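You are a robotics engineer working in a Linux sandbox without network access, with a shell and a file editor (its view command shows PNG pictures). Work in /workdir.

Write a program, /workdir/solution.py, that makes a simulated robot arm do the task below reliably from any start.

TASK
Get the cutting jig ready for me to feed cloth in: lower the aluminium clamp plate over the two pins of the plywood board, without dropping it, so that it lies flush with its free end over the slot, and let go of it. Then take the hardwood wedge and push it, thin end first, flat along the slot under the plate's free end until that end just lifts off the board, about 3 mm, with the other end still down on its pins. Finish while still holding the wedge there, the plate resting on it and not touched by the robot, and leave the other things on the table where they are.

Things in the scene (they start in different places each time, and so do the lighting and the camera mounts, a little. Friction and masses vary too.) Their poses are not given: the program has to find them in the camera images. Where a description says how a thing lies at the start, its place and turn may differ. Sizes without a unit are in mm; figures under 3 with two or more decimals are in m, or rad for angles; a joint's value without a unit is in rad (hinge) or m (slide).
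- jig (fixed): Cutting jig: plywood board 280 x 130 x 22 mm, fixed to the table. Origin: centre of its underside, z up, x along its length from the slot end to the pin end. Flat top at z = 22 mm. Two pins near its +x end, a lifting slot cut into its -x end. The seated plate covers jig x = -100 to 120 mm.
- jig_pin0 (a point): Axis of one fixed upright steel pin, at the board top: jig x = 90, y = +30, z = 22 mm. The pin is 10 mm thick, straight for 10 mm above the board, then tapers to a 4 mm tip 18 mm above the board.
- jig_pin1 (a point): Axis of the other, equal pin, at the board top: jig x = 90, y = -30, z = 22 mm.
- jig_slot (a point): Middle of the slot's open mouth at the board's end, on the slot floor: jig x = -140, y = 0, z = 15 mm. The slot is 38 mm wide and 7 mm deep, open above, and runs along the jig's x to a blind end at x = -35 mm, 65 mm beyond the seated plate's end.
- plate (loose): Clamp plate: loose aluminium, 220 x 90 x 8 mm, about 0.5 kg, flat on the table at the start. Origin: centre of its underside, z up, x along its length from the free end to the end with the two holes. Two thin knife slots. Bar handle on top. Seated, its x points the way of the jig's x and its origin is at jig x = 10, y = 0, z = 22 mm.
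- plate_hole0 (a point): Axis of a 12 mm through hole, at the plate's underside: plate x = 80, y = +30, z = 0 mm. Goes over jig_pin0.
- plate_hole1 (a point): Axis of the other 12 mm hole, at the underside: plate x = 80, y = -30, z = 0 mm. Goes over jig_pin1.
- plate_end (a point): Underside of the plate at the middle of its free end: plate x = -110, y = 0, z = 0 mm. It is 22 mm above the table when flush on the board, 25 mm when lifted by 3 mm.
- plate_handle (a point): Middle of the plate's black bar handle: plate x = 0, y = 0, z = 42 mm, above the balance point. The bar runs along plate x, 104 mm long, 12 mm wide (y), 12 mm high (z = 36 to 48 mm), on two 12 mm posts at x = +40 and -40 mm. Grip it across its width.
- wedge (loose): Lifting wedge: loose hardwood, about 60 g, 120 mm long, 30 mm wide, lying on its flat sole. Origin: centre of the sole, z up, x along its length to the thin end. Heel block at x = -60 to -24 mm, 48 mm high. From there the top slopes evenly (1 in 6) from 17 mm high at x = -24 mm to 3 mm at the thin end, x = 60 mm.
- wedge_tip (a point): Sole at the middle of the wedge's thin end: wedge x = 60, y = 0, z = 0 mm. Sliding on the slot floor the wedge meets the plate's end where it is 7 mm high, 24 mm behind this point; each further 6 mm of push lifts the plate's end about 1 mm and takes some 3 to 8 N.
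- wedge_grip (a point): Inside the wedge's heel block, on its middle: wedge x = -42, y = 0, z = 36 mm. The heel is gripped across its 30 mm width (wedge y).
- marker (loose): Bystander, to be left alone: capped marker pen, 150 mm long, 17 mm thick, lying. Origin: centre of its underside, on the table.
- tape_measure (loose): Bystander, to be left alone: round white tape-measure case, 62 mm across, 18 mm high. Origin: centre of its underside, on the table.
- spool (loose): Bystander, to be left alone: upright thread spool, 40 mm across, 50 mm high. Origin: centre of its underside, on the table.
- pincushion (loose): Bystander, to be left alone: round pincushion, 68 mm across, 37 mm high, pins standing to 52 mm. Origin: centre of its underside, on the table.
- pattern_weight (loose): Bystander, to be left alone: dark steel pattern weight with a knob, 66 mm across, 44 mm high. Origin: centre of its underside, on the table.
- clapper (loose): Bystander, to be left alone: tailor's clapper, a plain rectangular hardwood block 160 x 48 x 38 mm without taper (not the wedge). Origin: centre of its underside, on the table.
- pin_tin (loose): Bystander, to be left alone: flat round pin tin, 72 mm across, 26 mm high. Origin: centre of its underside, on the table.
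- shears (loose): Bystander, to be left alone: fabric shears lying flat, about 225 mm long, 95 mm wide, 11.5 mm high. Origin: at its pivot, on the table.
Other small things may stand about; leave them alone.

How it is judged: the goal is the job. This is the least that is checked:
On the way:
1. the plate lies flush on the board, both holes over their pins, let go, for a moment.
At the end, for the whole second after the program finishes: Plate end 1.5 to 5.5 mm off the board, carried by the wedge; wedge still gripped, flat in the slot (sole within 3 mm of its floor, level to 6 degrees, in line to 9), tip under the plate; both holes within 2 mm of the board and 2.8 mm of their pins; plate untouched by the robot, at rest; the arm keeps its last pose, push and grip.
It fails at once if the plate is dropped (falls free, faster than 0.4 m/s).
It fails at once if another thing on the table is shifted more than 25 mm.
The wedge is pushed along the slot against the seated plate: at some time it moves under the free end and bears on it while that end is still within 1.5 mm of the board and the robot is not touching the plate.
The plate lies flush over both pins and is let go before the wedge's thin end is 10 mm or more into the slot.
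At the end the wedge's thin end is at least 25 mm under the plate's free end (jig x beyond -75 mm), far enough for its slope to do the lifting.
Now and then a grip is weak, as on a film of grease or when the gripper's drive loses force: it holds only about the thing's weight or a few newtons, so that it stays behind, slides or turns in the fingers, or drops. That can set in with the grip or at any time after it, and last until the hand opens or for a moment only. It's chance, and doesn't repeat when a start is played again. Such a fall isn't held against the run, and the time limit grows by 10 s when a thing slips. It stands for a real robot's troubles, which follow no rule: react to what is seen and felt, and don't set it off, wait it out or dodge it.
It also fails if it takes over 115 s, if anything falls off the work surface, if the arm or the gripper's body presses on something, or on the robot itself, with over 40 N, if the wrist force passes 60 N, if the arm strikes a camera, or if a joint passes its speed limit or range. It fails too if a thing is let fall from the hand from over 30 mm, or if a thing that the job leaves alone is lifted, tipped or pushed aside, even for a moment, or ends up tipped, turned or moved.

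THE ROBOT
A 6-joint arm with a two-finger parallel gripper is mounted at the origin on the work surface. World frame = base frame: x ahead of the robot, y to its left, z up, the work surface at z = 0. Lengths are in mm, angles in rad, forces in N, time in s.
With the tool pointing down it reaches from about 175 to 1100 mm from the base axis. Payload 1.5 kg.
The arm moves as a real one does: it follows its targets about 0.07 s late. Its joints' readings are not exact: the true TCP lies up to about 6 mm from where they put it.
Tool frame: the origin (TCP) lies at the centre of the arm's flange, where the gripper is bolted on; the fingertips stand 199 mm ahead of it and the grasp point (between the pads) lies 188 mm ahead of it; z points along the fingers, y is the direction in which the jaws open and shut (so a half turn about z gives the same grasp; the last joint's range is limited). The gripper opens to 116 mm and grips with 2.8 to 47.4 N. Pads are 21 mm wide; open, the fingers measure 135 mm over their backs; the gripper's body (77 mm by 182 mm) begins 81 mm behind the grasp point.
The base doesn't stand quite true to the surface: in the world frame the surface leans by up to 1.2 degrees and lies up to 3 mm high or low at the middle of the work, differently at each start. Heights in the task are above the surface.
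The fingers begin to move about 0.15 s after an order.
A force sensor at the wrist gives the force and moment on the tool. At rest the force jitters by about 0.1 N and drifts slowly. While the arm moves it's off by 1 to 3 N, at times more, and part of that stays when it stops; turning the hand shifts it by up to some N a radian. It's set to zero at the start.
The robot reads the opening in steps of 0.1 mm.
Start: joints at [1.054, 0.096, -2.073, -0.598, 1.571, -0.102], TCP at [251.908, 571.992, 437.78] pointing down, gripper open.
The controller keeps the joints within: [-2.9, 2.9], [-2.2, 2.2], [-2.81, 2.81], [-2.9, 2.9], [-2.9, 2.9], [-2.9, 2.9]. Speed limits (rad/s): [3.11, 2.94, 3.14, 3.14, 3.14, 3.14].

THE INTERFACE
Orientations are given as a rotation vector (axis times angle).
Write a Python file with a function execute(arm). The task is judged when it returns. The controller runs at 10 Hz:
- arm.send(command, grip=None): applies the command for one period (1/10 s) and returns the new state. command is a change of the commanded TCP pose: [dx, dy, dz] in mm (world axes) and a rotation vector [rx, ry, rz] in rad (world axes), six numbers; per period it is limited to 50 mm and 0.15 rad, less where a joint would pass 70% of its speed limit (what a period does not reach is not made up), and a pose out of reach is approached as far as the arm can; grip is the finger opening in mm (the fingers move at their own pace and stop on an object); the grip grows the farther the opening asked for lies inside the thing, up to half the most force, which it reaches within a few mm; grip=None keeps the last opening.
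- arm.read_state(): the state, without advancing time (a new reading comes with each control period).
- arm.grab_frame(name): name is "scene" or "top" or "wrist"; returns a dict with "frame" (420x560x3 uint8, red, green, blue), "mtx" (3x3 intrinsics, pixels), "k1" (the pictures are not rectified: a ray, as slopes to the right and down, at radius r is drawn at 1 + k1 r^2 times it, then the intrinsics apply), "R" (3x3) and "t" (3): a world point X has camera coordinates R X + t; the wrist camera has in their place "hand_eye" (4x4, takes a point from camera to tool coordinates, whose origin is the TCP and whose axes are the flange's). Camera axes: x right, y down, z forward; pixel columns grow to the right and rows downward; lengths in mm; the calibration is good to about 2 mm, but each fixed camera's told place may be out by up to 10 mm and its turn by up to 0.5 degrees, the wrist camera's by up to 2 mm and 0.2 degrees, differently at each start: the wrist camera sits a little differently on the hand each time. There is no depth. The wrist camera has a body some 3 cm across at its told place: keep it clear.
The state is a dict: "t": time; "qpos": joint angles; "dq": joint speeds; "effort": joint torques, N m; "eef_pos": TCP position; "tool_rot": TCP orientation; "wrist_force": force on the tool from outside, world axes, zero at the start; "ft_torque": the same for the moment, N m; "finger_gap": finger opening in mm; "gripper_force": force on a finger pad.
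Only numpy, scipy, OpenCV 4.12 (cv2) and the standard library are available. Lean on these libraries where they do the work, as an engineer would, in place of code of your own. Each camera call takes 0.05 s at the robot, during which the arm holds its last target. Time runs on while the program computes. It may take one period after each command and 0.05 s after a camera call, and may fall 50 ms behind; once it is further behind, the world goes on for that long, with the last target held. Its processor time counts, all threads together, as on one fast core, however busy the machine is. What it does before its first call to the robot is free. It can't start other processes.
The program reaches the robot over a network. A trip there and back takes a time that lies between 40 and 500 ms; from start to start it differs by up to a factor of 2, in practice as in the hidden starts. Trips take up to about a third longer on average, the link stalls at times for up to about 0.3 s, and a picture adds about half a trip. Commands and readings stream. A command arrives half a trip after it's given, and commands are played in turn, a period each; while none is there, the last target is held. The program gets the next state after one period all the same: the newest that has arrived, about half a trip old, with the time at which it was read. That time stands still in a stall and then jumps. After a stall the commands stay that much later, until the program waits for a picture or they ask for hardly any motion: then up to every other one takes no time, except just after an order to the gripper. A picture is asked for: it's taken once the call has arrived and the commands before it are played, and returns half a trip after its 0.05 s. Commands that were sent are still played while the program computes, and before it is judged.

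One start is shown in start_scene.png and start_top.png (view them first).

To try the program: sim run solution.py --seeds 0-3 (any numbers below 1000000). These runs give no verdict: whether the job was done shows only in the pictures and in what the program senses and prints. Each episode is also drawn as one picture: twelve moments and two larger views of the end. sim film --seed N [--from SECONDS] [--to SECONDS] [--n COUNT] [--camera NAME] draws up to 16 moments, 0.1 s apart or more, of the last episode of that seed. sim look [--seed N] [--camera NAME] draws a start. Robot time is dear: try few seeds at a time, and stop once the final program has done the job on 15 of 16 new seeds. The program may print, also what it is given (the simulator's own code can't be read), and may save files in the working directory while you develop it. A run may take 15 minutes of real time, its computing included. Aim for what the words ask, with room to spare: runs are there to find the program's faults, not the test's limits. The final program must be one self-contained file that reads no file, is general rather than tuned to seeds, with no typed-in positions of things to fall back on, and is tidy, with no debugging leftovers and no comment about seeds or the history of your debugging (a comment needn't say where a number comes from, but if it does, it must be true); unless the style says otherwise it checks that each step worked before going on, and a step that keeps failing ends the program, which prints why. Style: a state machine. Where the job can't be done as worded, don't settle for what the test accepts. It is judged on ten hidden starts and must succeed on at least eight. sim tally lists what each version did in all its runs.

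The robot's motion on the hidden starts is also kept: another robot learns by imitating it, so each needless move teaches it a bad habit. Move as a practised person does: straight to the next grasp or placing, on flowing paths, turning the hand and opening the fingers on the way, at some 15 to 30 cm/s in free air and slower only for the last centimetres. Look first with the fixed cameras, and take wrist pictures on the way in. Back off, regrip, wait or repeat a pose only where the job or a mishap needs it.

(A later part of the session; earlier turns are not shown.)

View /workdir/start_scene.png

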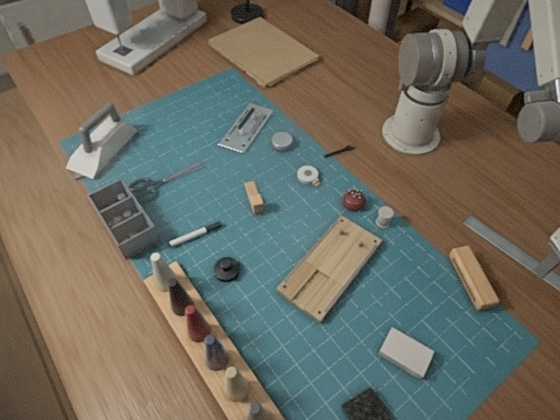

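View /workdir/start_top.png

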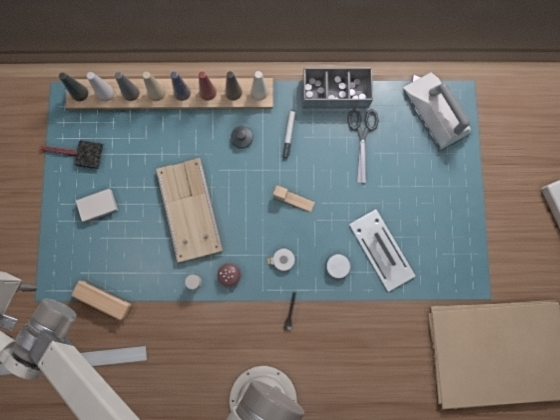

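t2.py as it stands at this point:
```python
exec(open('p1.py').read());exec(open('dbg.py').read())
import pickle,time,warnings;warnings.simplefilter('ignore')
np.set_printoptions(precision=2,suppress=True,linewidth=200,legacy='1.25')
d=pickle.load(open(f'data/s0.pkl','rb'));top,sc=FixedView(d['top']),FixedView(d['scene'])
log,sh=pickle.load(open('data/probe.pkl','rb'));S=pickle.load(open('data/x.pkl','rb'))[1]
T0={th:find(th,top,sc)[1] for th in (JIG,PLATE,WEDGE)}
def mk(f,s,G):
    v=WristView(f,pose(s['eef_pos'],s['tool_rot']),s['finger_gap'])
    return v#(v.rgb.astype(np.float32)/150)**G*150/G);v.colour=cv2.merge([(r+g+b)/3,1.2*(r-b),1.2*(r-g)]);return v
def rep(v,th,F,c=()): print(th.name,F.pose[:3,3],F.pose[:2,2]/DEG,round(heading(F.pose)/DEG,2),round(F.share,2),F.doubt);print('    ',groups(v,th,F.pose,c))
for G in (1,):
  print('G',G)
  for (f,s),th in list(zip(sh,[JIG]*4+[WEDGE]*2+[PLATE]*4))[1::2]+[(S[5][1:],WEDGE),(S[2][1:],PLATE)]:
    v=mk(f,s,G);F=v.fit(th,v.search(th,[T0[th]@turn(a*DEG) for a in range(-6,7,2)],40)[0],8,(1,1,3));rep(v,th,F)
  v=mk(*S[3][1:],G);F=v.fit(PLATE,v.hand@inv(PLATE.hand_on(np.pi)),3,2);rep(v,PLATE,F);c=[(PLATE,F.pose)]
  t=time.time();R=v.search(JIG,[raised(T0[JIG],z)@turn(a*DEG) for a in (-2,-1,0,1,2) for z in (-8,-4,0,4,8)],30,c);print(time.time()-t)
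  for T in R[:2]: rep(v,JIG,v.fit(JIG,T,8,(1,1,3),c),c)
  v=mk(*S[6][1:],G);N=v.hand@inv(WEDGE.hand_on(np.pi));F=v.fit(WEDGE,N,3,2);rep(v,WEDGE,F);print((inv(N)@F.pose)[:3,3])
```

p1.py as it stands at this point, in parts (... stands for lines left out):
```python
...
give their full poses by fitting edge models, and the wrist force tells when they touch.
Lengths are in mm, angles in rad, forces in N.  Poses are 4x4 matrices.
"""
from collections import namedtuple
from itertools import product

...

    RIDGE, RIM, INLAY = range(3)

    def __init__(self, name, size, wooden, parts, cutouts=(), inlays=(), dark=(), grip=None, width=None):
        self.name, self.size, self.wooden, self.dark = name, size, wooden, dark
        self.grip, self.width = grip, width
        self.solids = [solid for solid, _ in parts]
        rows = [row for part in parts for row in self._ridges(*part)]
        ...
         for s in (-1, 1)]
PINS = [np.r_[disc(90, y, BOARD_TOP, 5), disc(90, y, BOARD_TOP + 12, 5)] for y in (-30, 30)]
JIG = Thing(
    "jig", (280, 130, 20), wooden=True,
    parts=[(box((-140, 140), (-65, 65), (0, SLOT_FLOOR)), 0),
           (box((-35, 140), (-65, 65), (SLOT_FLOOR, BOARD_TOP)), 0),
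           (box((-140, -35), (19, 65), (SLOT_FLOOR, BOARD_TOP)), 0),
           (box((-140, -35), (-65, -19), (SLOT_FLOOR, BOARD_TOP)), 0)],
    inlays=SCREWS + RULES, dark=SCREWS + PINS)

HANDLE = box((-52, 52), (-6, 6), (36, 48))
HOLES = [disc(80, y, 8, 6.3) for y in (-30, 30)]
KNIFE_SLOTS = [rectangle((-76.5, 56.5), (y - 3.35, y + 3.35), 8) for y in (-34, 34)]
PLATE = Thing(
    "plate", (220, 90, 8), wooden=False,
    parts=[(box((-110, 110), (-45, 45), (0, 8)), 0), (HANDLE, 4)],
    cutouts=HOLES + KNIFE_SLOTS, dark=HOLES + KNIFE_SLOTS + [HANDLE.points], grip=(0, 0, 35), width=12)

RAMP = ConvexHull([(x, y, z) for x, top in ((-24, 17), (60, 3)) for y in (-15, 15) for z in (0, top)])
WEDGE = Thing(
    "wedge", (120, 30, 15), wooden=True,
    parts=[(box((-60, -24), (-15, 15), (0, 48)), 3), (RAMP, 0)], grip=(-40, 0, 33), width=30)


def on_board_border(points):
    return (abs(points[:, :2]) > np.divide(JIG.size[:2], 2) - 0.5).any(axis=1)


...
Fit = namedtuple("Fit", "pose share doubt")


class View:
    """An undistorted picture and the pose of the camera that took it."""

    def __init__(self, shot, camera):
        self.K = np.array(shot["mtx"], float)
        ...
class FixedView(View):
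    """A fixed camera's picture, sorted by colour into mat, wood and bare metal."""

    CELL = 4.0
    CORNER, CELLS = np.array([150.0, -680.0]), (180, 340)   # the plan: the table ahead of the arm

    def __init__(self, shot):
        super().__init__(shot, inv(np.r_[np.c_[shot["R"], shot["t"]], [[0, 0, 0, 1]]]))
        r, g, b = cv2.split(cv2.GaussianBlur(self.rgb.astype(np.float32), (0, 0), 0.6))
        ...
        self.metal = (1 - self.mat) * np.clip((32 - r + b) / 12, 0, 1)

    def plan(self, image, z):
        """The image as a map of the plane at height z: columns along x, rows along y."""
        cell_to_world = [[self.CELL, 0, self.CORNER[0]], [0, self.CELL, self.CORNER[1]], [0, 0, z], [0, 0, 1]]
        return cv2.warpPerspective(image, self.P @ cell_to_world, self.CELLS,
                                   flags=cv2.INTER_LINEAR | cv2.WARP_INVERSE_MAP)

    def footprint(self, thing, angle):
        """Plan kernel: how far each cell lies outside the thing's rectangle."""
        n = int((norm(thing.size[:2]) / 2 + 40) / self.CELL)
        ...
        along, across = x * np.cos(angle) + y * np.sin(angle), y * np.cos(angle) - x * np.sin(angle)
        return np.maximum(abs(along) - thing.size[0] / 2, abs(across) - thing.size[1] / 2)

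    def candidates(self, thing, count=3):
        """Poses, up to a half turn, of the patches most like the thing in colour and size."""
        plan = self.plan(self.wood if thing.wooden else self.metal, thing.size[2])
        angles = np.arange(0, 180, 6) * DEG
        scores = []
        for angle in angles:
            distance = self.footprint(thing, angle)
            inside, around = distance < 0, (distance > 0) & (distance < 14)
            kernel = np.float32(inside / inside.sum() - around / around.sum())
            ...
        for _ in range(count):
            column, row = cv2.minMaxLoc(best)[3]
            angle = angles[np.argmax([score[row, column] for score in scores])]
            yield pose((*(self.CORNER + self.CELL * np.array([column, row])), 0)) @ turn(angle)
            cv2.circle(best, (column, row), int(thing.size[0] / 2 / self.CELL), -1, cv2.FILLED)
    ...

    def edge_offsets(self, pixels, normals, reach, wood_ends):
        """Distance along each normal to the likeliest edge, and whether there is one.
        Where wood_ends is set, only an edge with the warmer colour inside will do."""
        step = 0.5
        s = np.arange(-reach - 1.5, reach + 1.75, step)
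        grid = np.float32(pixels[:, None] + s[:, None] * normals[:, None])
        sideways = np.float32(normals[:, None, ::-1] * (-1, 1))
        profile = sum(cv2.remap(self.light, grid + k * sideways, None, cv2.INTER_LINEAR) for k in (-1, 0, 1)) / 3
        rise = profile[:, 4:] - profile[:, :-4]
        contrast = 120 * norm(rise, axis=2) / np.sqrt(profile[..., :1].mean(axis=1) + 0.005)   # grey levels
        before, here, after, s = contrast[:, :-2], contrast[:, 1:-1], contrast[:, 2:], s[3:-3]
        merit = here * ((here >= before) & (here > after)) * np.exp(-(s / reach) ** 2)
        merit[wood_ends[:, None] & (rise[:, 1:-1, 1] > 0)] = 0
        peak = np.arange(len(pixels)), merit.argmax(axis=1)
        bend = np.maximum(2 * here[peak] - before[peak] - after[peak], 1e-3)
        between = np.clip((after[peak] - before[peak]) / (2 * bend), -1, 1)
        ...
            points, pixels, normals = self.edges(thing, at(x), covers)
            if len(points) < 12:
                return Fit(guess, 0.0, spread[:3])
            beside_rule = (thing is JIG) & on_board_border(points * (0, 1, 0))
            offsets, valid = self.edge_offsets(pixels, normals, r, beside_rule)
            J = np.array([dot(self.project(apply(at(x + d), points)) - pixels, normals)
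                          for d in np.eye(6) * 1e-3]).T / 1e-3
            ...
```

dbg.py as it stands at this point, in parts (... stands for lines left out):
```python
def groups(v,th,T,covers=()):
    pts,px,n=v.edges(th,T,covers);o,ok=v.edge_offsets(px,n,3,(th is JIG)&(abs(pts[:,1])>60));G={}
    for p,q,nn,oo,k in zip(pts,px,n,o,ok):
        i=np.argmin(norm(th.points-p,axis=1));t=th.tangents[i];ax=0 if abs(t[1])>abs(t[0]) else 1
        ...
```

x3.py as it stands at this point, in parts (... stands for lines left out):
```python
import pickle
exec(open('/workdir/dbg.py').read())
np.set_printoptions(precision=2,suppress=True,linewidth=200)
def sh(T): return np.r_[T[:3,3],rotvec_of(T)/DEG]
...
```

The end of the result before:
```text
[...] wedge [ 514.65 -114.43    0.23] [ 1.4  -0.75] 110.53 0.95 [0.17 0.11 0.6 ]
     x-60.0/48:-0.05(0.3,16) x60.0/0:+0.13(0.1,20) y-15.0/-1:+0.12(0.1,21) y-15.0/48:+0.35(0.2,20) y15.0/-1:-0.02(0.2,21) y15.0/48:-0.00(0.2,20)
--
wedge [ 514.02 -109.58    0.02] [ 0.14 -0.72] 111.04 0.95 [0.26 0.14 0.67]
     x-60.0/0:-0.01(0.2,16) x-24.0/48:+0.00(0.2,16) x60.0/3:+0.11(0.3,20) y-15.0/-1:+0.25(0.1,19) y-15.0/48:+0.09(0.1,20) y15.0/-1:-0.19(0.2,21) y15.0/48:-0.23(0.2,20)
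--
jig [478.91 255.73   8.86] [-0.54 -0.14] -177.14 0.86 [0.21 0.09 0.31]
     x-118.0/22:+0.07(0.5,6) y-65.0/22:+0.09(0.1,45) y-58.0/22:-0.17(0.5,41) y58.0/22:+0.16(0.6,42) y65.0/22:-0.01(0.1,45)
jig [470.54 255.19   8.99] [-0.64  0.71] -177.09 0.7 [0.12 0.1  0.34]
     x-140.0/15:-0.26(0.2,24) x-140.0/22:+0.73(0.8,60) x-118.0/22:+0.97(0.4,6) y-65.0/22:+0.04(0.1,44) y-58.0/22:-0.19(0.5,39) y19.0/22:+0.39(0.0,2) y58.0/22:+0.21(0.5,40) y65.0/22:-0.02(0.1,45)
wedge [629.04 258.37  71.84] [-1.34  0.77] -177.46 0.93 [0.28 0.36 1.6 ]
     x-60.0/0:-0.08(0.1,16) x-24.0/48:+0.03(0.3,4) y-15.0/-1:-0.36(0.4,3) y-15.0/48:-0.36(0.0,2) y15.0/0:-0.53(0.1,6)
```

```bash
cd /workdir; python3 - <<'E'
import re
s=open('p1.py').read()
s=re.sub(r"RULES = .*?\n.*?\n","",s,count=1).replace("SCREWS + RULES","SCREWS")
s=s.replace('''        profile = sum(cv2.remap(self.light, grid + k * sideways, None, cv2.INTER_LINEAR) for k in (-1, 0, 1)) / 3
''','''        profile = np.mean([cv2.remap(self.light, grid + k * sideways, None, cv2.INTER_LINEAR,
                                     borderMode=cv2.BORDER_REPLICATE) for k in (-1, 0, 1)], axis=0)
''')
s=s.replace('''        merit[wood_ends[:, None] & (rise[:, 1:-1, 1] > 0)] = 0
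''','''        if by_mat.any():
            beyond = profile[by_mat, 5:-1]
            teal = -beyond[..., 2] / (beyond[..., 0] + 0.005)
            merit[by_mat] *= np.clip(teal / 0.3, 0.25, 1) * (rise[by_mat, 1:-1, 1] < 0)
''').replace("Where wood_ends is set, only an edge with the warmer colour inside will do.","Where by_mat is set, a step from wood to mat is preferred.").replace("wood_ends","by_mat")
s=s.replace('''            beside_rule = (thing is JIG) & on_board_border(points * (0, 1, 0))
            offsets, valid = self.edge_offsets(pixels, normals, r, beside_rule)''','''            offsets, valid = self.edge_offsets(pixels, normals, r, (thing is JIG) & on_board_border(points))''')
open('p1.py','w').write(s)
s=open('dbg.py').read().replace("(abs(pts[:,1])>60)","on_board_border(pts)");open('dbg.py','w').write(s)
E
OPENBLAS_NUM_THREADS=1 python3 t2.py | grep -A1 -E '^jig'
cat > p3.py <<'E'
# ---------------------------------------------------------------- the job

SEAT = pose((10, 0, BOARD_TOP))          # the seated plate in the jig's frame
PLATE_POINTS = [(80, 30, 0), (80, -30, 0), (-110, 0, 0)]     # both holes and the free end
PLATE_END = -100.0                       # jig x of the seated plate's free end
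WEDGE_TIP, TIP_HEIGHT, WEDGE_SLOPE = 60.0, 3.0, 1 / 6
LIFT = 3.0
ENTRY_TIP = PLATE_END - 10               # jig x of the wedge's tip as it is laid in the slot
FINAL_TIP = PLATE_END + (BOARD_TOP - SLOT_FLOOR + LIFT - TIP_HEIGHT) / WEDGE_SLOPE
CARRY_HEIGHT = 76.0                      # of a carried thing's underside: clears the things about
LOOK_HEIGHT = 105.0                      # of the hand above its grip when the picture is taken
MOST_TRIES = 6


class Failure(Exception):
    """The job cannot be finished."""


def in_slot(tip, height=0.0):
    """The wedge's pose in the jig's frame, its tip at jig x = tip, its sole above the slot floor."""
    return pose((tip - WEDGE_TIP, 0, SLOT_FLOOR + height))


def lift_by(wedge):
    """How far a wedge, posed in the jig's frame, holds the plate's end above the board."""
    ramp = apply(wedge, [(WEDGE_TIP - d, 0, TIP_HEIGHT + d * WEDGE_SLOPE) for d in (100, -100)])
    return np.interp(PLATE_END, ramp[:, 0], ramp[:, 2]) - BOARD_TOP


def best_of(fits):
    return max(fits, key=lambda fit: fit.share)


class Job:
    """The state machine.  Each state is a method that does one step, checks it and returns the next.

    The usual course:
        survey > approach > grasp > carry_plate > seat_plate > release_plate
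               > approach > grasp > carry_wedge > enter_slot > push_wedge > check_lift
    After a slip: let_go (and resurvey), or set_down, and then approach again.
    set_down also turns a thing that the wrist's range cannot bring to the jig in one grip.
    """

    def __init__(self, arm):
        self.arm, self.robot = arm, Robot(arm)
        self.home = self.robot.aim
        self.thing = PLATE               # the thing being worked on
        self.poses = {}                  # where each thing was last seen at rest
        self.measured = set()            # the things that the wrist camera has placed
        self.table = np.eye(4)           # a frame lying on the table
        self.free = None                 # plan of the bare mat
        self.side = 0.0                  # which way round the hand grips
        self.held = None                 # the held thing's pose in the hand's frame
        self.unloaded = None             # wrist force before the held thing touched anything
        self.push_to = None              # the hand's pose at the end of the push

    def run(self):
        tries = Counter()
        state = self.survey
        while state:
            tries[state, self.thing] += 1
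            if tries[state, self.thing] > MOST_TRIES:
                raise Failure(f"{state.__name__} was tried {MOST_TRIES} times for the {self.thing.name}")
            state = state()

    def say(self, text):
        print(f"{self.robot.state['t']:5.1f} s: {text}")

    # ---- what is known about the scene

    def on_table(self, T):
        """The pose laid flat on the table, at the same place and heading."""
        local = inv(self.table) @ T
        return self.table @ pose((*local[:2, 3], 0)) @ turn(heading(local))

    def carried(self, T, height=CARRY_HEIGHT):
        """The hand's pose that carries the held thing above the place T."""
        return raised(self.on_table(T), height) @ self.held_inverse

    @property
    def held_inverse(self):
        return inv(self.held)

    @property
    def goal(self):
        return self.poses[JIG] @ (SEAT if self.thing is PLATE else in_slot(ENTRY_TIP))

    def over_jig(self, T):
        return (abs(apply(inv(self.poses[JIG]), T[:3, 3])[:2]) < np.add(JIG.size[:2], self.thing.size[0]) / 2).all()

    def covers(self):
        return [(PLATE, self.poses[PLATE])] if self.thing is WEDGE else []

    def look_from_afar(self, things):
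        top, scene = FixedView(self.arm.grab_frame("top")), FixedView(self.arm.grab_frame("scene"))
        for thing in things:
            score, T = find(thing, top, scene)
            if score < thing.least_score:
                self.say(f"the fixed cameras do not show the {thing.name} lying upright")
                return False
            self.poses[thing] = self.on_table(T)
        self.free = top.plan(cv2.medianBlur(top.mat, 3), 0) > 0.3
        return True

    def choose_side(self):
        """The way round to grip that turns the wrist least; one that also reaches the jig is preferred."""
        def cost(side):
            now, pick, place = (wrist_angle(hand) for hand in (
                self.robot.aim, self.poses[self.thing] @ self.thing.hand_on(side), self.goal @ self.thing.hand_on(side)))
            return abs(pick) > WRIST_RANGE - 0.05, abs(place) > WRIST_RANGE - 0.05, abs(pick - now) + abs(place - pick)
        return min((0.0, np.pi), key=cost)

    def free_place(self, angles):
        """The pose on bare mat nearest the held thing, at one of the given headings."""
        cells = plan_cells()
        was_here = outside(self.thing, apply(inv(self.poses[self.thing]), cells)) < 10
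        taken = np.float32(~(self.free | was_here) | (outside(JIG, apply(inv(self.poses[JIG]), cells)) < 15))
        now = self.robot.aim @ self.held
        places = []
        for angle in angles:
            clear = cells[cv2.filter2D(taken, -1, np.float32(footprint(self.thing, angle) < self.thing.room)) < 0.5]
            for cell in clear[np.argsort(norm(clear - now[:3, 3], axis=1))[:1]]:
                T = self.on_table(pose(cell) @ turn(angle))
                if all(abs(wrist_angle(T @ self.thing.hand_on(s))) < WRIST_RANGE - 0.12 for s in (0, np.pi)):
                    swing = abs(wrist_angle(T @ self.thing.hand_on(self.side)) - wrist_angle(self.robot.aim))
                    places.append((norm(cell - now[:3, 3]) / FAST + swing / TURN_RATE, T))
        if not places:
            raise Failure(f"there is no room to set the {self.thing.name} down")
        return min(places, key=lambda place: place[0])[1]

    def see_held(self, view):
        """The held thing's pose in a wrist picture, or None if it is far from where it was gripped."""
        thing, expected = self.thing, view.hand @ self.held
        fit = view.fit(thing, expected, 2, (0.5, 2, 1), self.covers(), pivot=thing.grip)
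        if fit.share < 0.7:
            slips = [expected @ pose(np.add(thing.grip, (0, 0, -drop)), (0, pitch * DEG, 0)) @ inv(pose(thing.grip))
                     for drop in (0, 6, 12, 18) for pitch in (-6, -3, 0, 3, 6, 10)]
            fit = best_of([fit] + [view.fit(thing, T, 3, (0.5, 3, 1), self.covers(), pivot=thing.grip)
                                   for T in view.search(thing, slips, 12)[:2]])
        return fit.pose if fit.share > 0.55 else None

    # ---- what is felt

    def lost(self):
        return self.robot.gap < self.thing.width - 3

    def load(self):
        return self.robot.force - self.unloaded

    def lower(self, *legs, touch):
        """Follow the legs until the held thing bears on something with the force touch."""
        return not self.robot.move(*legs, blend=3, stop=lambda: (
            self.lost() or self.load()[2] > touch or norm(self.load()) > 20))

    def open_hand(self):
        opening = self.thing.width + OPEN_MARGIN
        self.robot.step(grip=opening)
        if not self.robot.wait(lambda: self.robot.gap > self.thing.width + 3, 3):
            raise Failure("the gripper does not open")

    # ---- states: fetching a thing

    def survey(self):
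        return self.approach if self.look_from_afar((JIG, PLATE, WEDGE)) else self.survey

    def approach(self):
        """Move above the thing, turning and opening on the way, and place it with the wrist camera."""
        robot, thing, rough = self.robot, self.thing, self.poses[self.thing]
        self.side = self.choose_side()
        above = raised(self.on_table(rough), LOOK_HEIGHT) @ thing.hand_on(self.side)
        legs = [(above, FAST)]
        climb = above[2, 3] - 15 - robot.aim[2, 3]
        if climb > 0:
            legs.insert(0, (raised(robot.aim, climb), FAST))
        robot.move(*legs, grip=thing.width + OPEN_MARGIN)

        view = robot.look()
        disturbed = thing in self.measured
        guesses = [raised(rough, z) @ turn(a * DEG) for a in range(-6, 7, 2)
                   for z in ((-8, 0, 8, 16, 24, 32) if disturbed else (-4, 4))]
        tilt = 5 if disturbed and self.over_jig(rough) else 0.15 if thing is WEDGE else 1
        fit = best_of(view.fit(thing, T, 6, (tilt, tilt, 3), self.covers())
                      for T in view.search(thing, guesses, 40)[:4 if disturbed else 2])
        if fit.share < 0.7 or lean(fit.pose) > 20 * DEG:
            self.say(f"the wrist camera does not find the {thing.name}")
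            return self.resurvey

        if not self.measured:            # the first close look corrects the fixed cameras for all things
            self.table = fit.pose
            error = pose(fit.pose[:3, 3] - rough[:3, 3])
            self.poses = {other: self.on_table(error @ T) for other, T in self.poses.items()}
        self.poses[thing] = fit.pose
        self.measured.add(thing)
        if thing is PLATE and self.plate_is_seated():
            self.thing = WEDGE
            return self.approach
        return self.grasp if abs(wrist_angle(fit.pose @ thing.hand_on(self.side))) < WRIST_RANGE else self.approach

    def grasp(self):
        robot, thing = self.robot, self.thing
        grip = self.poses[thing] @ thing.hand_on(self.side)
        self.unloaded = robot.force
        if not robot.move((grip @ pose((0, 0, -45)), 200), (grip @ pose((0, 0, -12)), BRISK), (grip, 70),
                          stop=lambda: norm(self.load()) > 12, blend=4):
            self.say(f"the fingers met something on the way to the {thing.name}")
            return self.approach
        robot.step(grip=thing.width - SQUEEZE)
        firm = robot.wait(lambda: robot.state["gripper_force"] > 12, 1.8)
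        if not firm or abs(robot.gap - thing.width) > 3:
            self.say(f"no firm grip on the {thing.name}")
            return self.let_go
        self.held = inv(robot.hand) @ self.poses[thing]
        if abs(wrist_angle(self.goal @ self.held_inverse)) > WRIST_RANGE - 0.02:
            self.say(f"the wrist cannot turn the {thing.name} far enough in one grip")
            return self.set_down
        if thing is PLATE:
            return self.carry_plate
        return self.check_lift if self.wedge_is_under_plate(self.poses[WEDGE]) else self.carry_wedge

    def carry(self, *legs):
        """Lift the held thing straight up and take it along the legs.  False if it is lost."""
        robot = self.robot
        climb = self.carried(robot.aim @ self.held)[2, 3] - robot.aim[2, 3]
        if climb > 25:
            legs = ((raised(robot.aim, climb), BRISK), *legs)
        return robot.move(*legs, stop=self.lost)

    # ---- states: the plate

    def carry_plate(self):
        """Bring the plate over the board, just so far along it that the camera sees the board's end."""
        robot = self.robot
        place = self.goal @ pose((8 if self.side == 0 else -28, 0, 0))
        legs = [(self.carried(place, BOARD_TOP + PIN_HEIGHT + 20), BRISK)]
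        if norm((legs[0][0] - robot.aim)[:2, 3]) > 40:
            legs.insert(0, (self.carried(place), FAST))
        if not self.carry(*legs):
            return self.let_go
        view = robot.look(settle=2)
        if self.lost():
            return self.let_go
        plate = self.see_held(view)
        if plate is None:
            self.say("the plate has shifted in the fingers")
            return self.set_down
        self.held = inv(view.hand) @ plate

        covers = [(PLATE, plate)]
        guesses = [raised(self.poses[JIG], z) @ turn(a * DEG) for a in range(-3, 4) for z in (-8, -4, 0, 4, 8)]
        fit = best_of(view.fit(JIG, T, 6, (0.4, 0.4, 2), covers) for T in view.search(JIG, guesses, 30, covers)[:2])
        if fit.share > 0.7:
            self.poses[JIG] = self.table = fit.pose
        if fit.share < 0.8 or fit.doubt.max() > 1:
            self.say("the board does not show well enough around the plate")
            if fit.doubt[0] > 1:
                self.poses[JIG] = self.poses[JIG] @ pose((10 * np.cos(self.side), 0, 0))
            return self.carry_plate
        self.measured.add(JIG)
        return self.seat_plate if abs(wrist_angle(self.goal @ self.held_inverse)) < WRIST_RANGE else self.set_down

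    def seat_plate(self):
        """Lower the plate, slowly onto the pins' tips and again onto the board, until its weight is taken."""
        robot = self.robot
        self.unloaded = robot.force

        def at(height):
            return self.goal @ pose((0, 0, height)) @ self.held_inverse

        self.lower((at(PIN_HEIGHT + 9), 90), (at(PIN_HEIGHT - 4), 25), (at(2), 35), (at(-3), 9), touch=6)
        if self.lost():
            return self.let_go
        if (inv(self.goal) @ robot.hand @ self.held)[2, 3] > 6:
            self.say("the plate caught on the pins")
            robot.move((at(PIN_HEIGHT + 12), 60), blend=3)
            return self.carry_plate
        return self.release_plate

    def release_plate(self):
        self.open_hand()
        view = self.robot.look(settle=0)
        fit = view.fit(PLATE, self.goal, 2, 1)
        self.poses[PLATE] = fit.pose if fit.share > 0.7 else self.goal
        if fit.share > 0.7 and self.plate_is_seated():
            self.say("the plate lies flush over its pins")
            self.thing = WEDGE
        else:
            self.say("the plate is not seen to lie flush")
        return self.approach

    def plate_is_seated(self):
        error = abs(apply(inv(self.poses[JIG] @ SEAT) @ self.poses[PLATE], PLATE_POINTS) - PLATE_POINTS)
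        return JIG in self.measured and (error < (5, 5, 3)).all()

    # ---- states: the wedge

    def see_wedge_and_jig(self):
        """Update the jig and the grip from a wrist picture.  False if the wedge is not where it was gripped."""
        view = self.robot.look(settle=2)
        wedge = None if self.lost() else self.see_held(view)
        if wedge is None:
            return False
        self.held = inv(view.hand) @ wedge
        fit = view.fit(JIG, self.poses[JIG], (3, 3, 1), 0.15, self.covers() + [(WEDGE, wedge)],
                       reach=8, pivot=(PLATE_END, 0, BOARD_TOP))
        if fit.share > 0.6:
            self.poses[JIG] = fit.pose
        return True

    def wedge_is_under_plate(self, wedge):
        x, y, z = apply(inv(self.poses[JIG]) @ wedge, (WEDGE_TIP, 0, 0))
        return PLATE_END - 3 < x < 0 and abs(y) < 10 and z < BOARD_TOP

    def carry_wedge(self):
        if not self.carry((self.carried(self.poses[JIG] @ in_slot(PLATE_END + 15)), FAST)):
            return self.let_go
        if not self.see_wedge_and_jig():
            self.say("the wedge has shifted in the fingers")
            return self.let_go if self.lost() else self.set_down
        return self.enter_slot

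    def enter_slot(self):
        """Lay the thin end in the slot just short of the plate, feeling for the floor."""
        robot, jig = self.robot, self.poses[JIG]
        self.unloaded = robot.force

        def at(tip, height):
            return jig @ in_slot(tip, height) @ self.held_inverse

        robot.move((at(ENTRY_TIP, 24), BRISK), (at(ENTRY_TIP, 12), 60), blend=3)
        touched = self.lower((at(ENTRY_TIP, 3), 35), (at(ENTRY_TIP, -9), 9), touch=2)
        if self.lost():
            return self.let_go
        floor = (inv(jig) @ robot.hand @ self.held)[2, 3] - SLOT_FLOOR
        if not touched or abs(floor) > 4.5:
            self.say("the wedge did not come down on the slot's floor")
            return self.carry_wedge
        robot.move((at(ENTRY_TIP + 2, floor), 40), blend=1)
        self.push_to = at(FINAL_TIP + 1.5, floor)
        return self.push_wedge

    def push_wedge(self):
        robot = self.robot
        way = (self.push_to - robot.aim)[:3, 3]
        ramp_meets_plate = pose(-unit(way) * min(norm(way), LIFT / WEDGE_SLOPE)) @ self.push_to
        if not robot.move((ramp_meets_plate, 40), (self.push_to, 20), blend=3,
                          stop=lambda: self.lost() or norm(self.load()) > 25):
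            self.say("the push was cut short")
            robot.move((robot.hand, 40), blend=1)
        return self.check_lift

    def check_lift(self):
        """Work out the lift from where the wedge lies in the jig, and correct it if need be."""
        robot = self.robot
        if not self.see_wedge_and_jig() or robot.state["gripper_force"] < 12:
            self.say("the wedge has slipped")
            return self.let_go
        jig = self.poses[JIG]
        wedge = inv(jig) @ robot.hand @ self.held
        lift = lift_by(wedge)
        if abs(lift - LIFT) < 1 and lean(wedge) < 3 * DEG:
            self.say(f"done: the wedge holds the plate's end about {lift:.1f} mm off the board")
            return None
        self.push_to = jig @ in_slot(FINAL_TIP + 1.5) @ self.held_inverse
        return self.push_wedge

    # ---- states: putting things right

    def let_go(self):
        """Open the hand after a failed grip.  The thing is looked for where the hand last had it."""
        if self.lost() and self.held is not None:
            self.say(f"the {self.thing.name} has left the fingers")
        self.open_hand()
        grip = apply(self.poses[self.thing], self.thing.grip)
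        if norm((grip - self.robot.hand[:3, 3])[:2]) < 60:
            return self.approach
        return self.resurvey

    def resurvey(self):
        """Take the arm out of the fixed cameras' view and find the thing again."""
        robot = self.robot
        robot.move((raised(robot.aim, max(0, 170 - robot.aim[2, 3])), FAST), (self.home, FAST))
        return self.approach if self.look_from_afar([self.thing]) else self.resurvey

    def set_down(self):
        """Put the held thing on bare mat, turned so that it can be gripped either way round."""
        robot = self.robot
        self.held = inv(self.thing.hand_on(self.side))
        place = self.free_place(heading(robot.aim @ self.held) + np.arange(-90, 91, 15) * DEG)
        if not self.carry((self.carried(place), FAST), (self.carried(place, 30), BRISK)):
            return self.let_go
        self.unloaded = robot.force
        self.lower((self.carried(place, 4), 40), (self.carried(place, -4), 10), touch=7)
        self.open_hand()
        self.poses[self.thing] = place
        return self.approach


def execute(arm):
    try:
        Job(arm).run()
    except Failure as reason:
        print(f"Stopped: {reason}.")
E
python3 - <<'E'
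s=open('p1.py').read()
s=s.replace("import namedtuple","import Counter, namedtuple")
s=s.replace('''    CELL = 4.0
    CORNER, CELLS = np.array([150.0, -680.0]), (180, 340)   # the plan: the table ahead of the arm

''','')
a=s.index("    def footprint");b=s.index("    def candidates");s=s[:a]+s[b:]
s=s.replace("self.footprint","footprint").replace("self.CELLS","PLAN_SIZE").replace("self.CELL","CELL").replace("self.CORNER","PLAN_CORNER")
s=s.replace('''

class View:''','''
# A plan is a map of the table ahead of the arm: columns along x, rows along y.
CELL, PLAN_CORNER, PLAN_SIZE = 4.0, np.array([150.0, -680.0]), (180, 340)


def plan_cells():
    rows, columns = np.indices(PLAN_SIZE[::-1])
    return np.dstack([PLAN_CORNER + CELL * np.dstack([columns, rows]), np.zeros(rows.shape)])


def outside(thing, points):
    """How far points in the thing's frame lie outside its rectangle."""
    return (abs(points[..., :2]) - np.divide(thing.size[:2], 2)).max(axis=-1)


def footprint(thing, angle):
    """A patch of plan around the thing: how far each cell lies outside it."""
    n = int((norm(thing.size[:2]) / 2 + 45) / CELL)
    y, x = np.mgrid[-n:n + 1, -n:n + 1] * CELL
    return outside(thing, apply(turn(-angle), np.dstack([x, y, 0 * x])))


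class View:''')
s=s.replace("The image as a map of the plane at height z: columns along x, rows along y.","The image as a plan of what lies at height z.")
s=s.replace("return (abs(points[:, :2]) > np.divide(JIG.size[:2], 2) - 0.5).any(axis=1)","return outside(JIG, points) > -0.5")
s=s.replace("def __init__(self, name, size, wooden, parts, cutouts=(), inlays=(), dark=(), grip=None, width=None):","def __init__(self, name, size, wooden, least_score, parts, cutouts=(), inlays=(), dark=(),\n                 grip=None, width=None, room=None):")
s=s.replace("self.grip, self.width = grip, width","self.least_score, self.grip, self.width, self.room = least_score, grip, width, room")
s=s.replace("20), wooden=True,","20), wooden=True, least_score=0.4,").replace("8), wooden=False,","8), wooden=False, least_score=0.5,").replace("15), wooden=True,","15), wooden=True, least_score=0.65,")
s=s.replace(" grip=(0, 0, 35), width=12)","\n    grip=(0, 0, 35), width=12, room=18)").replace("width=30)","width=30, room=36)")
open('p1.py','w').write(s)
E
cat > hook.py <<'E'

import pickle,os
exec(open('/workdir/dbg.py').read())
np.set_printoptions(precision=2,suppress=True,linewidth=200,legacy='1.25')
def sh(T): return np.r_[T[:3,3],rotvec_of(T)/DEG]
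class Log:
    def __init__(s,a): s.a=a;s.L=[];s.S=[];s.F=[];s.tag=''
    def send(s,c,grip=None):
        st=s.a.send(c,grip=grip);s.L.append((s.tag,s.r.target.copy(),st));return st
    def read_state(s): return s.a.read_state()
    def grab_frame(s,n):
        f=s.a.grab_frame(n);s.S.append((n,f,s.a.read_state(),s.tag));return f
_fit=WristView.fit
def execute(arm):
    arm=Log(arm);job=Job(arm);arm.r=job.robot;arm.job=job
    def fit(v,th,g,shift,twist,covers=(),**k):
        F=_fit(v,th,g,shift,twist,covers,**k);arm.F.append((len(arm.S)-1,th.name,g,tuple(F),[(a.name,b) for a,b in covers]))
        ref=job.poses[th] if th is JIG or arm.tag=='approach' else g
        print('      fit',th.name,sh(inv(ref)@F.pose),'%.2f'%F.share,F.doubt);return F
    WristView.fit=fit
    def wrap(n):
        f=getattr(job,n)
        def g():
            arm.tag=n;r=job.robot
            print('%.1f'%r.state['t'],n,*(('side %.0f'%job.side,sh(inv(job.goal)@r.hand@job.held),job.load()) if n in('release_plate','push_wedge','check_lift') else ()));return f()
        g.__name__=n;setattr(job,n,g)
    for n in 'survey approach grasp carry_plate seat_plate release_plate carry_wedge enter_slot push_wedge check_lift let_go resurvey set_down right_wedge'.split():
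        if hasattr(job,n): wrap(n)
    try:
        job.run();print('END',sh(inv(job.poses[JIG]@in_slot(FINAL_TIP))@job.robot.hand@job.held),job.load())
    except Failure as e: print('Stopped',e)
    finally:
        k=int(arm.S[0][1]['frame'].astype(int).sum());print('KEY',k)
        pickle.dump((arm.L,arm.S,arm.F),open(f'/workdir/data/k{k}.pkl','wb'))
E
cat > go.sh <<'E'
cd /workdir; cat p1.py p2.py p3.py > solution.py; cat solution.py hook.py $2 > dev.py; sim run dev.py --seeds $1 > run.log; cat run.log
python3 - <<'P'
import re,os
for b in re.split(r'(?m)^seed (?=\d+:)',open('run.log').read())[1:]:
    k=re.search(r'KEY (\d+)',b)
    if k: os.rename(f'data/k{k[1]}.pkl',f'data/r{b.split(":")[0]}.pkl')
P
E
cat > ov.py <<'E'
import sys,pickle
exec(open('p1.py').read());exec(open('dbg.py').read());N={'jig':JIG,'plate':PLATE,'wedge':WEDGE};ims=[]
for sd in sys.argv[1:]:
    L,S,F=pickle.load(open(f'data/r{sd}.pkl','rb'))
    for i,(n,f,s,tag) in enumerate(S):
        if n!='wrist': continue
        v=WristView(f,pose(s['eef_pos'],s['tool_rot']),s['finger_gap']);best={}
        for j,th,g,ft,c in F:
            if j==i and ft[1]>=best.get(th,(0,))[0]: best[th]=(ft[1],(N[th],ft[0],[(N[a],b) for a,b in c]))
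        im=cv2.resize(overlay(v,[b[1] for b in best.values()])[:,200:880],(480,508),interpolation=cv2.INTER_AREA);cv2.putText(im,f'{sd} {tag} {s["t"]:.1f}',(5,500),0,.6,(0,255,255),2);ims.append(im)
while len(ims)%4: ims.append(ims[0]*0)
cv2.imwrite('m.png',np.vstack([np.hstack(ims[i:i+4]) for i in range(0,len(ims),4)]))
E
bash go.sh 0-1; python3 ov.py 0 1
```

View /workdir/m.png

```text
jig [487.17 255.52   8.09] [-0.51 -0.68] -177.1 1.0 [0.1  0.11 0.34]
     x-140.0/15:+0.13(0.1,24) x-140.0/22:-0.02(0.1,60) y-65.0/22:-0.02(0.1,64) y65.0/22:-0.01(0.1,66)
jig [489.3  259.3   -2.73] [-0.39 -1.13] -177.09 0.76 [0.18 0.11 0.38]
     x-140.0/15:+0.10(0.1,24) x-140.0/22:-0.12(0.1,30) y-65.0/22:-0.03(0.1,52) y65.0/22:-0.04(0.4,53)
--
jig [472.04 255.36   8.41] [-0.64 -0.47] -177.08 0.61 [0.74 0.12 0.42]
     x-140.0/15:+nan(nan,24) x-140.0/22:+nan(nan,45) y-65.0/22:-0.02(0.1,44) y65.0/22:+0.00(0.1,45)
jig [468.76 255.19   8.37] [-0.64 -0.45] -177.08 0.54 [0.23 0.11 0.39]
     x-140.0/15:+nan(nan,24) x-140.0/22:-0.04(0.5,60) y-65.0/22:-0.01(0.1,44) y65.0/22:-0.00(0.1,44)
seed 0: ran (46.2 s, 0.63 s of it while the program computed)
  peaks (forces smoothed over 0.04 s; joint_speed as a share of its limit): {'wrist_N': 57.16, 'joint_speed': 0.27}
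  printed:
    0.0 survey
    0.0 approach
          fit plate [ 3.99 -0.33  1.74 -0.22  0.76  1.86] 0.99 [0.09 0.09 0.41]
          fit plate [ 3.98 -0.34  1.64 -0.24  0.79  1.86] 0.99 [0.09 0.09 0.4 ]
    5.3 grasp
    7.1 carry_plate
          fit plate [ 0.22 -0.11  0.3   0.39 -0.49  0.14] 0.95 [0.16 0.1  0.31]
          fit jig [ 3.07 -2.57 -0.11 -0.02  0.07  0.99] 0.97 [0.2  0.11 0.39]
          fit jig [ 3.06 -2.57 -0.14 -0.03  0.08  0.99] 0.98 [0.2  0.11 0.38]
    10.9 seat_plate
    13.0 release_plate side 3 [ 0.14  0.17 -0.27  0.05  0.08  0.02] [-18.75 -12.57  25.25]
          fit plate [ 0.73  0.22 -0.14  0.09 -0.2   0.27] 1.00 [0.08 0.08 0.35]
     13.9 s: the plate lies flush over its pins
    13.9 approach
          fit wedge [ 1.75 -0.41 -3.97  0.05 -0.07 -0.84] 0.94 [0.23 0.11 0.63]
          fit wedge [ 1.75 -0.42 -3.96  0.05 -0.07 -0.85] 0.94 [0.23 0.11 0.63]
    16.6 grasp
    18.3 carry_wedge
          fit wedge [ 0.25  0.45 -0.16  0.23  0.81 -0.37] 0.93 [0.49 0.3  1.  ]
          fit jig [ 0.07  2.46 -0.09  0.   -0.03 -0.  ] 0.81 [0.46 0.28 0.97]
    21.5 enter_slot
     24.0 s: the wedge did not come down on the slot's floor
    24.0 carry_wedge
          fit wedge [ 1.07 -0.21  0.23  0.26 -1.22 -0.14] 0.97 [0.46 0.27 0.96]
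          fit jig [-0.38 -0.02 -0.14  0.   -0.03 -0.  ] 0.89 [0.46 0.27 0.97]
    25.7 enter_slot
     28.1 s: the wedge did not come down on the slot's floor
    28.1 carry_wedge
          fit wedge [ 0.45 -0.26 -0.03  0.23 -0.55 -0.37] 0.98 [0.43 0.27 0.99]
          fit jig [ 0.24 -0.69 -0.14  0.   -0.04 -0.  ] 0.94 [0.46 0.28 0.97]
    29.8 enter_slot
     32.3 s: the wedge did not come down on the slot's floor
    32.3 carry_wedge
          fit wedge [ 0.41  0.03 -0.36  0.16 -0.18  0.02] 0.89 [0.47 0.29 1.05]
          fit jig [ 0.35  0.48 -0.05  0.   -0.03  0.  ] 0.88 [0.45 0.29 0.98]
    33.9 enter_slot
     36.4 s: the wedge did not come down on the slot's floor
    36.4 carry_wedge
          fit wedge [ 0.02  0.48 -0.34  0.16  0.09  0.48] 0.93 [0.45 0.3  1.04]
          fit jig [ 0.08  0.1  -0.07  0.   -0.03  0.  ] 0.86 [0.45 0.29 0.98]
    38.0 enter_slot
     40.5 s: the wedge did not come down on the slot's floor
    40.5 carry_wedge
          fit wedge [ 0.11  0.02 -0.2   0.15 -0.04  0.02] 0.93 [0.45 0.3  1.04]
          fit jig [ 0.05 -0.   -0.08  0.   -0.03  0.01] 0.89 [0.45 0.28 0.98]
    42.1 enter_slot
     44.6 s: the wedge did not come down on the slot's floor
    Stopped carry_wedge was tried 6 times for the wedge
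    KEY 92908748
seed 1: ran (49.5 s, 0.59 s of it while the program computed)
  peaks (forces smoothed over 0.04 s; joint_speed as a share of its limit): {'wrist_N': 44.77, 'joint_speed': 0.51}
  printed:
    0.0 survey
    0.0 approach
          fit plate [ 5.41 20.1   4.5  -0.3  -0.7   0.3 ] 0.97 [0.1  0.07 0.43]
          fit plate [ 5.4  20.1   4.41 -0.3  -0.68  0.3 ] 0.97 [0.1  0.07 0.43]
    5.7 grasp
    7.7 carry_plate
          fit plate [ 0.25 -1.51 -0.35  0.19 -0.41 -0.09] 0.90 [0.16 0.1  0.3 ]
          fit jig [-2.28 -6.98  0.69  0.06  0.29 -0.16] 0.98 [0.09 0.09 0.35]
          fit jig [-2.28 -6.97  0.71  0.06  0.29 -0.16] 0.98 [0.09 0.09 0.36]
    11.4 seat_plate
    13.5 release_plate side 3 [ 0.01 -0.05 -0.27  0.02  0.03 -0.01] [-7.88 -2.73  6.12]
          fit plate [ 0.29 -0.17 -0.61 -0.06 -0.11  0.01] 0.96 [0.08 0.08 0.36]
     14.4 s: the plate lies flush over its pins
    14.4 approach
          fit wedge [-2.51 -0.97 -5.   -0.02 -0.04  6.1 ] 0.83 [0.22 0.12 0.67]
          fit wedge [-2.57 -0.95 -4.78 -0.02 -0.03  6.08] 0.82 [0.23 0.12 0.67]
    16.8 grasp
    18.7 carry_wedge
          fit wedge [-0.31 -2.93 -0.    0.6   1.04 -0.32] 0.89 [0.31 0.13 0.77]
          fit jig [-0.66  0.58 -0.22 -0.01 -0.05  0.01] 0.94 [0.43 0.26 0.96]
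    21.7 enter_slot
     24.2 s: the wedge did not come down on the slot's floor
    24.2 carry_wedge
          fit wedge [ 0.23  0.14 -0.2   0.34 -0.28 -0.07] 0.91 [0.25 0.12 0.59]
          fit jig [ 0.96  0.39 -0.14 -0.   -0.04  0.  ] 0.97 [0.45 0.24 0.96]
    25.8 enter_slot
     28.3 s: the wedge did not come down on the slot's floor
    28.3 carry_wedge
          fit wedge [ 0.73 -0.35 -1.07 -0.13 -1.43 -0.4 ] 0.89 [0.25 0.12 0.61]
          fit jig [ 0.27  1.23 -0.13 -0.01 -0.04  0.  ] 0.95 [0.45 0.24 0.96]
    29.9 enter_slot
     32.4 s: the wedge did not come down on the slot's floor
    32.4 carry_wedge
          fit wedge [ 0.09 -0.26 -0.14 -0.16 -0.09 -0.24] 0.85 [0.25 0.13 0.63]
          fit jig [ 0.15  0.1  -0.12 -0.   -0.03 -0.  ] 0.93 [0.43 0.25 0.97]
    34.0 enter_slot
     36.5 s: the wedge did not come down on the slot's floor
    36.5 carry_wedge
          fit wedge [ 0.03 -0.1   0.28 -0.1  -0.18 -0.13] 0.86 [0.24 0.13 0.63]
          fit jig [ 0.09  0.16 -0.12 -0.   -0.03 -0.  ] 0.93 [0.43 0.25 0.97]
    38.1 enter_slot
     40.6 s: the wedge did not come down on the slot's floor
    40.6 carry_wedge
          fit wedge [-0.05 -0.15  0.04 -0.09  0.02 -0.21] 0.94 [0.24 0.12 0.63]
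          fit jig [ 0.01  0.13 -0.08 -0.   -0.02  0.  ] 0.84 [0.43 0.26 0.97]
    42.2 enter_slot
    44.4 push_wedge side 3 [-1.4  -0.1  -2.22  0.01  0.16 -0.04] [-0.68  2.14  0.55]
    46.3 check_lift side 3 [48.5  -0.14  0.76  0.01  0.11 -0.  ] [3.37 2.24 2.76]
          fit wedge [-5.36  0.31 -1.74  0.24  5.77  0.31] 0.90 [0.24 0.1  0.56]
          fit jig [ 0.46 -1.66  0.31 -0.03 -0.04  0.07] 0.88 [0.14 0.12 0.37]
    47.0 push_wedge side 3 [47.25  1.97 -1.21  0.28  5.91  0.24] [3.39 2.32 3.22]
    47.4 check_lift side 3 [56.97  1.9  -2.25 -0.02  1.67  0.15] [ 0.65  0.61 -3.4 ]
          fit wedge [-0.45  0.04 -0.17  0.18  0.69 -0.03] 0.93 [0.27 0.11 0.54]
          fit jig [-1.23 -1.3   0.52 -0.05 -0.05  0.11] 0.85 [0.15 0.1  0.32]
     48.1 s: done: the wedge holds the plate's end about 2.9 mm off the board
    END [ 2.6   2.29 -0.35  0.25  0.77 -0.18] [-0.05 -0.28 -2.51]
    KEY 93619725
seed 0 drawn, picture: /workdir/pics/film_28_0.png
seed 1 drawn, picture: /workdir/pics/film_28_1.png
2 run
```

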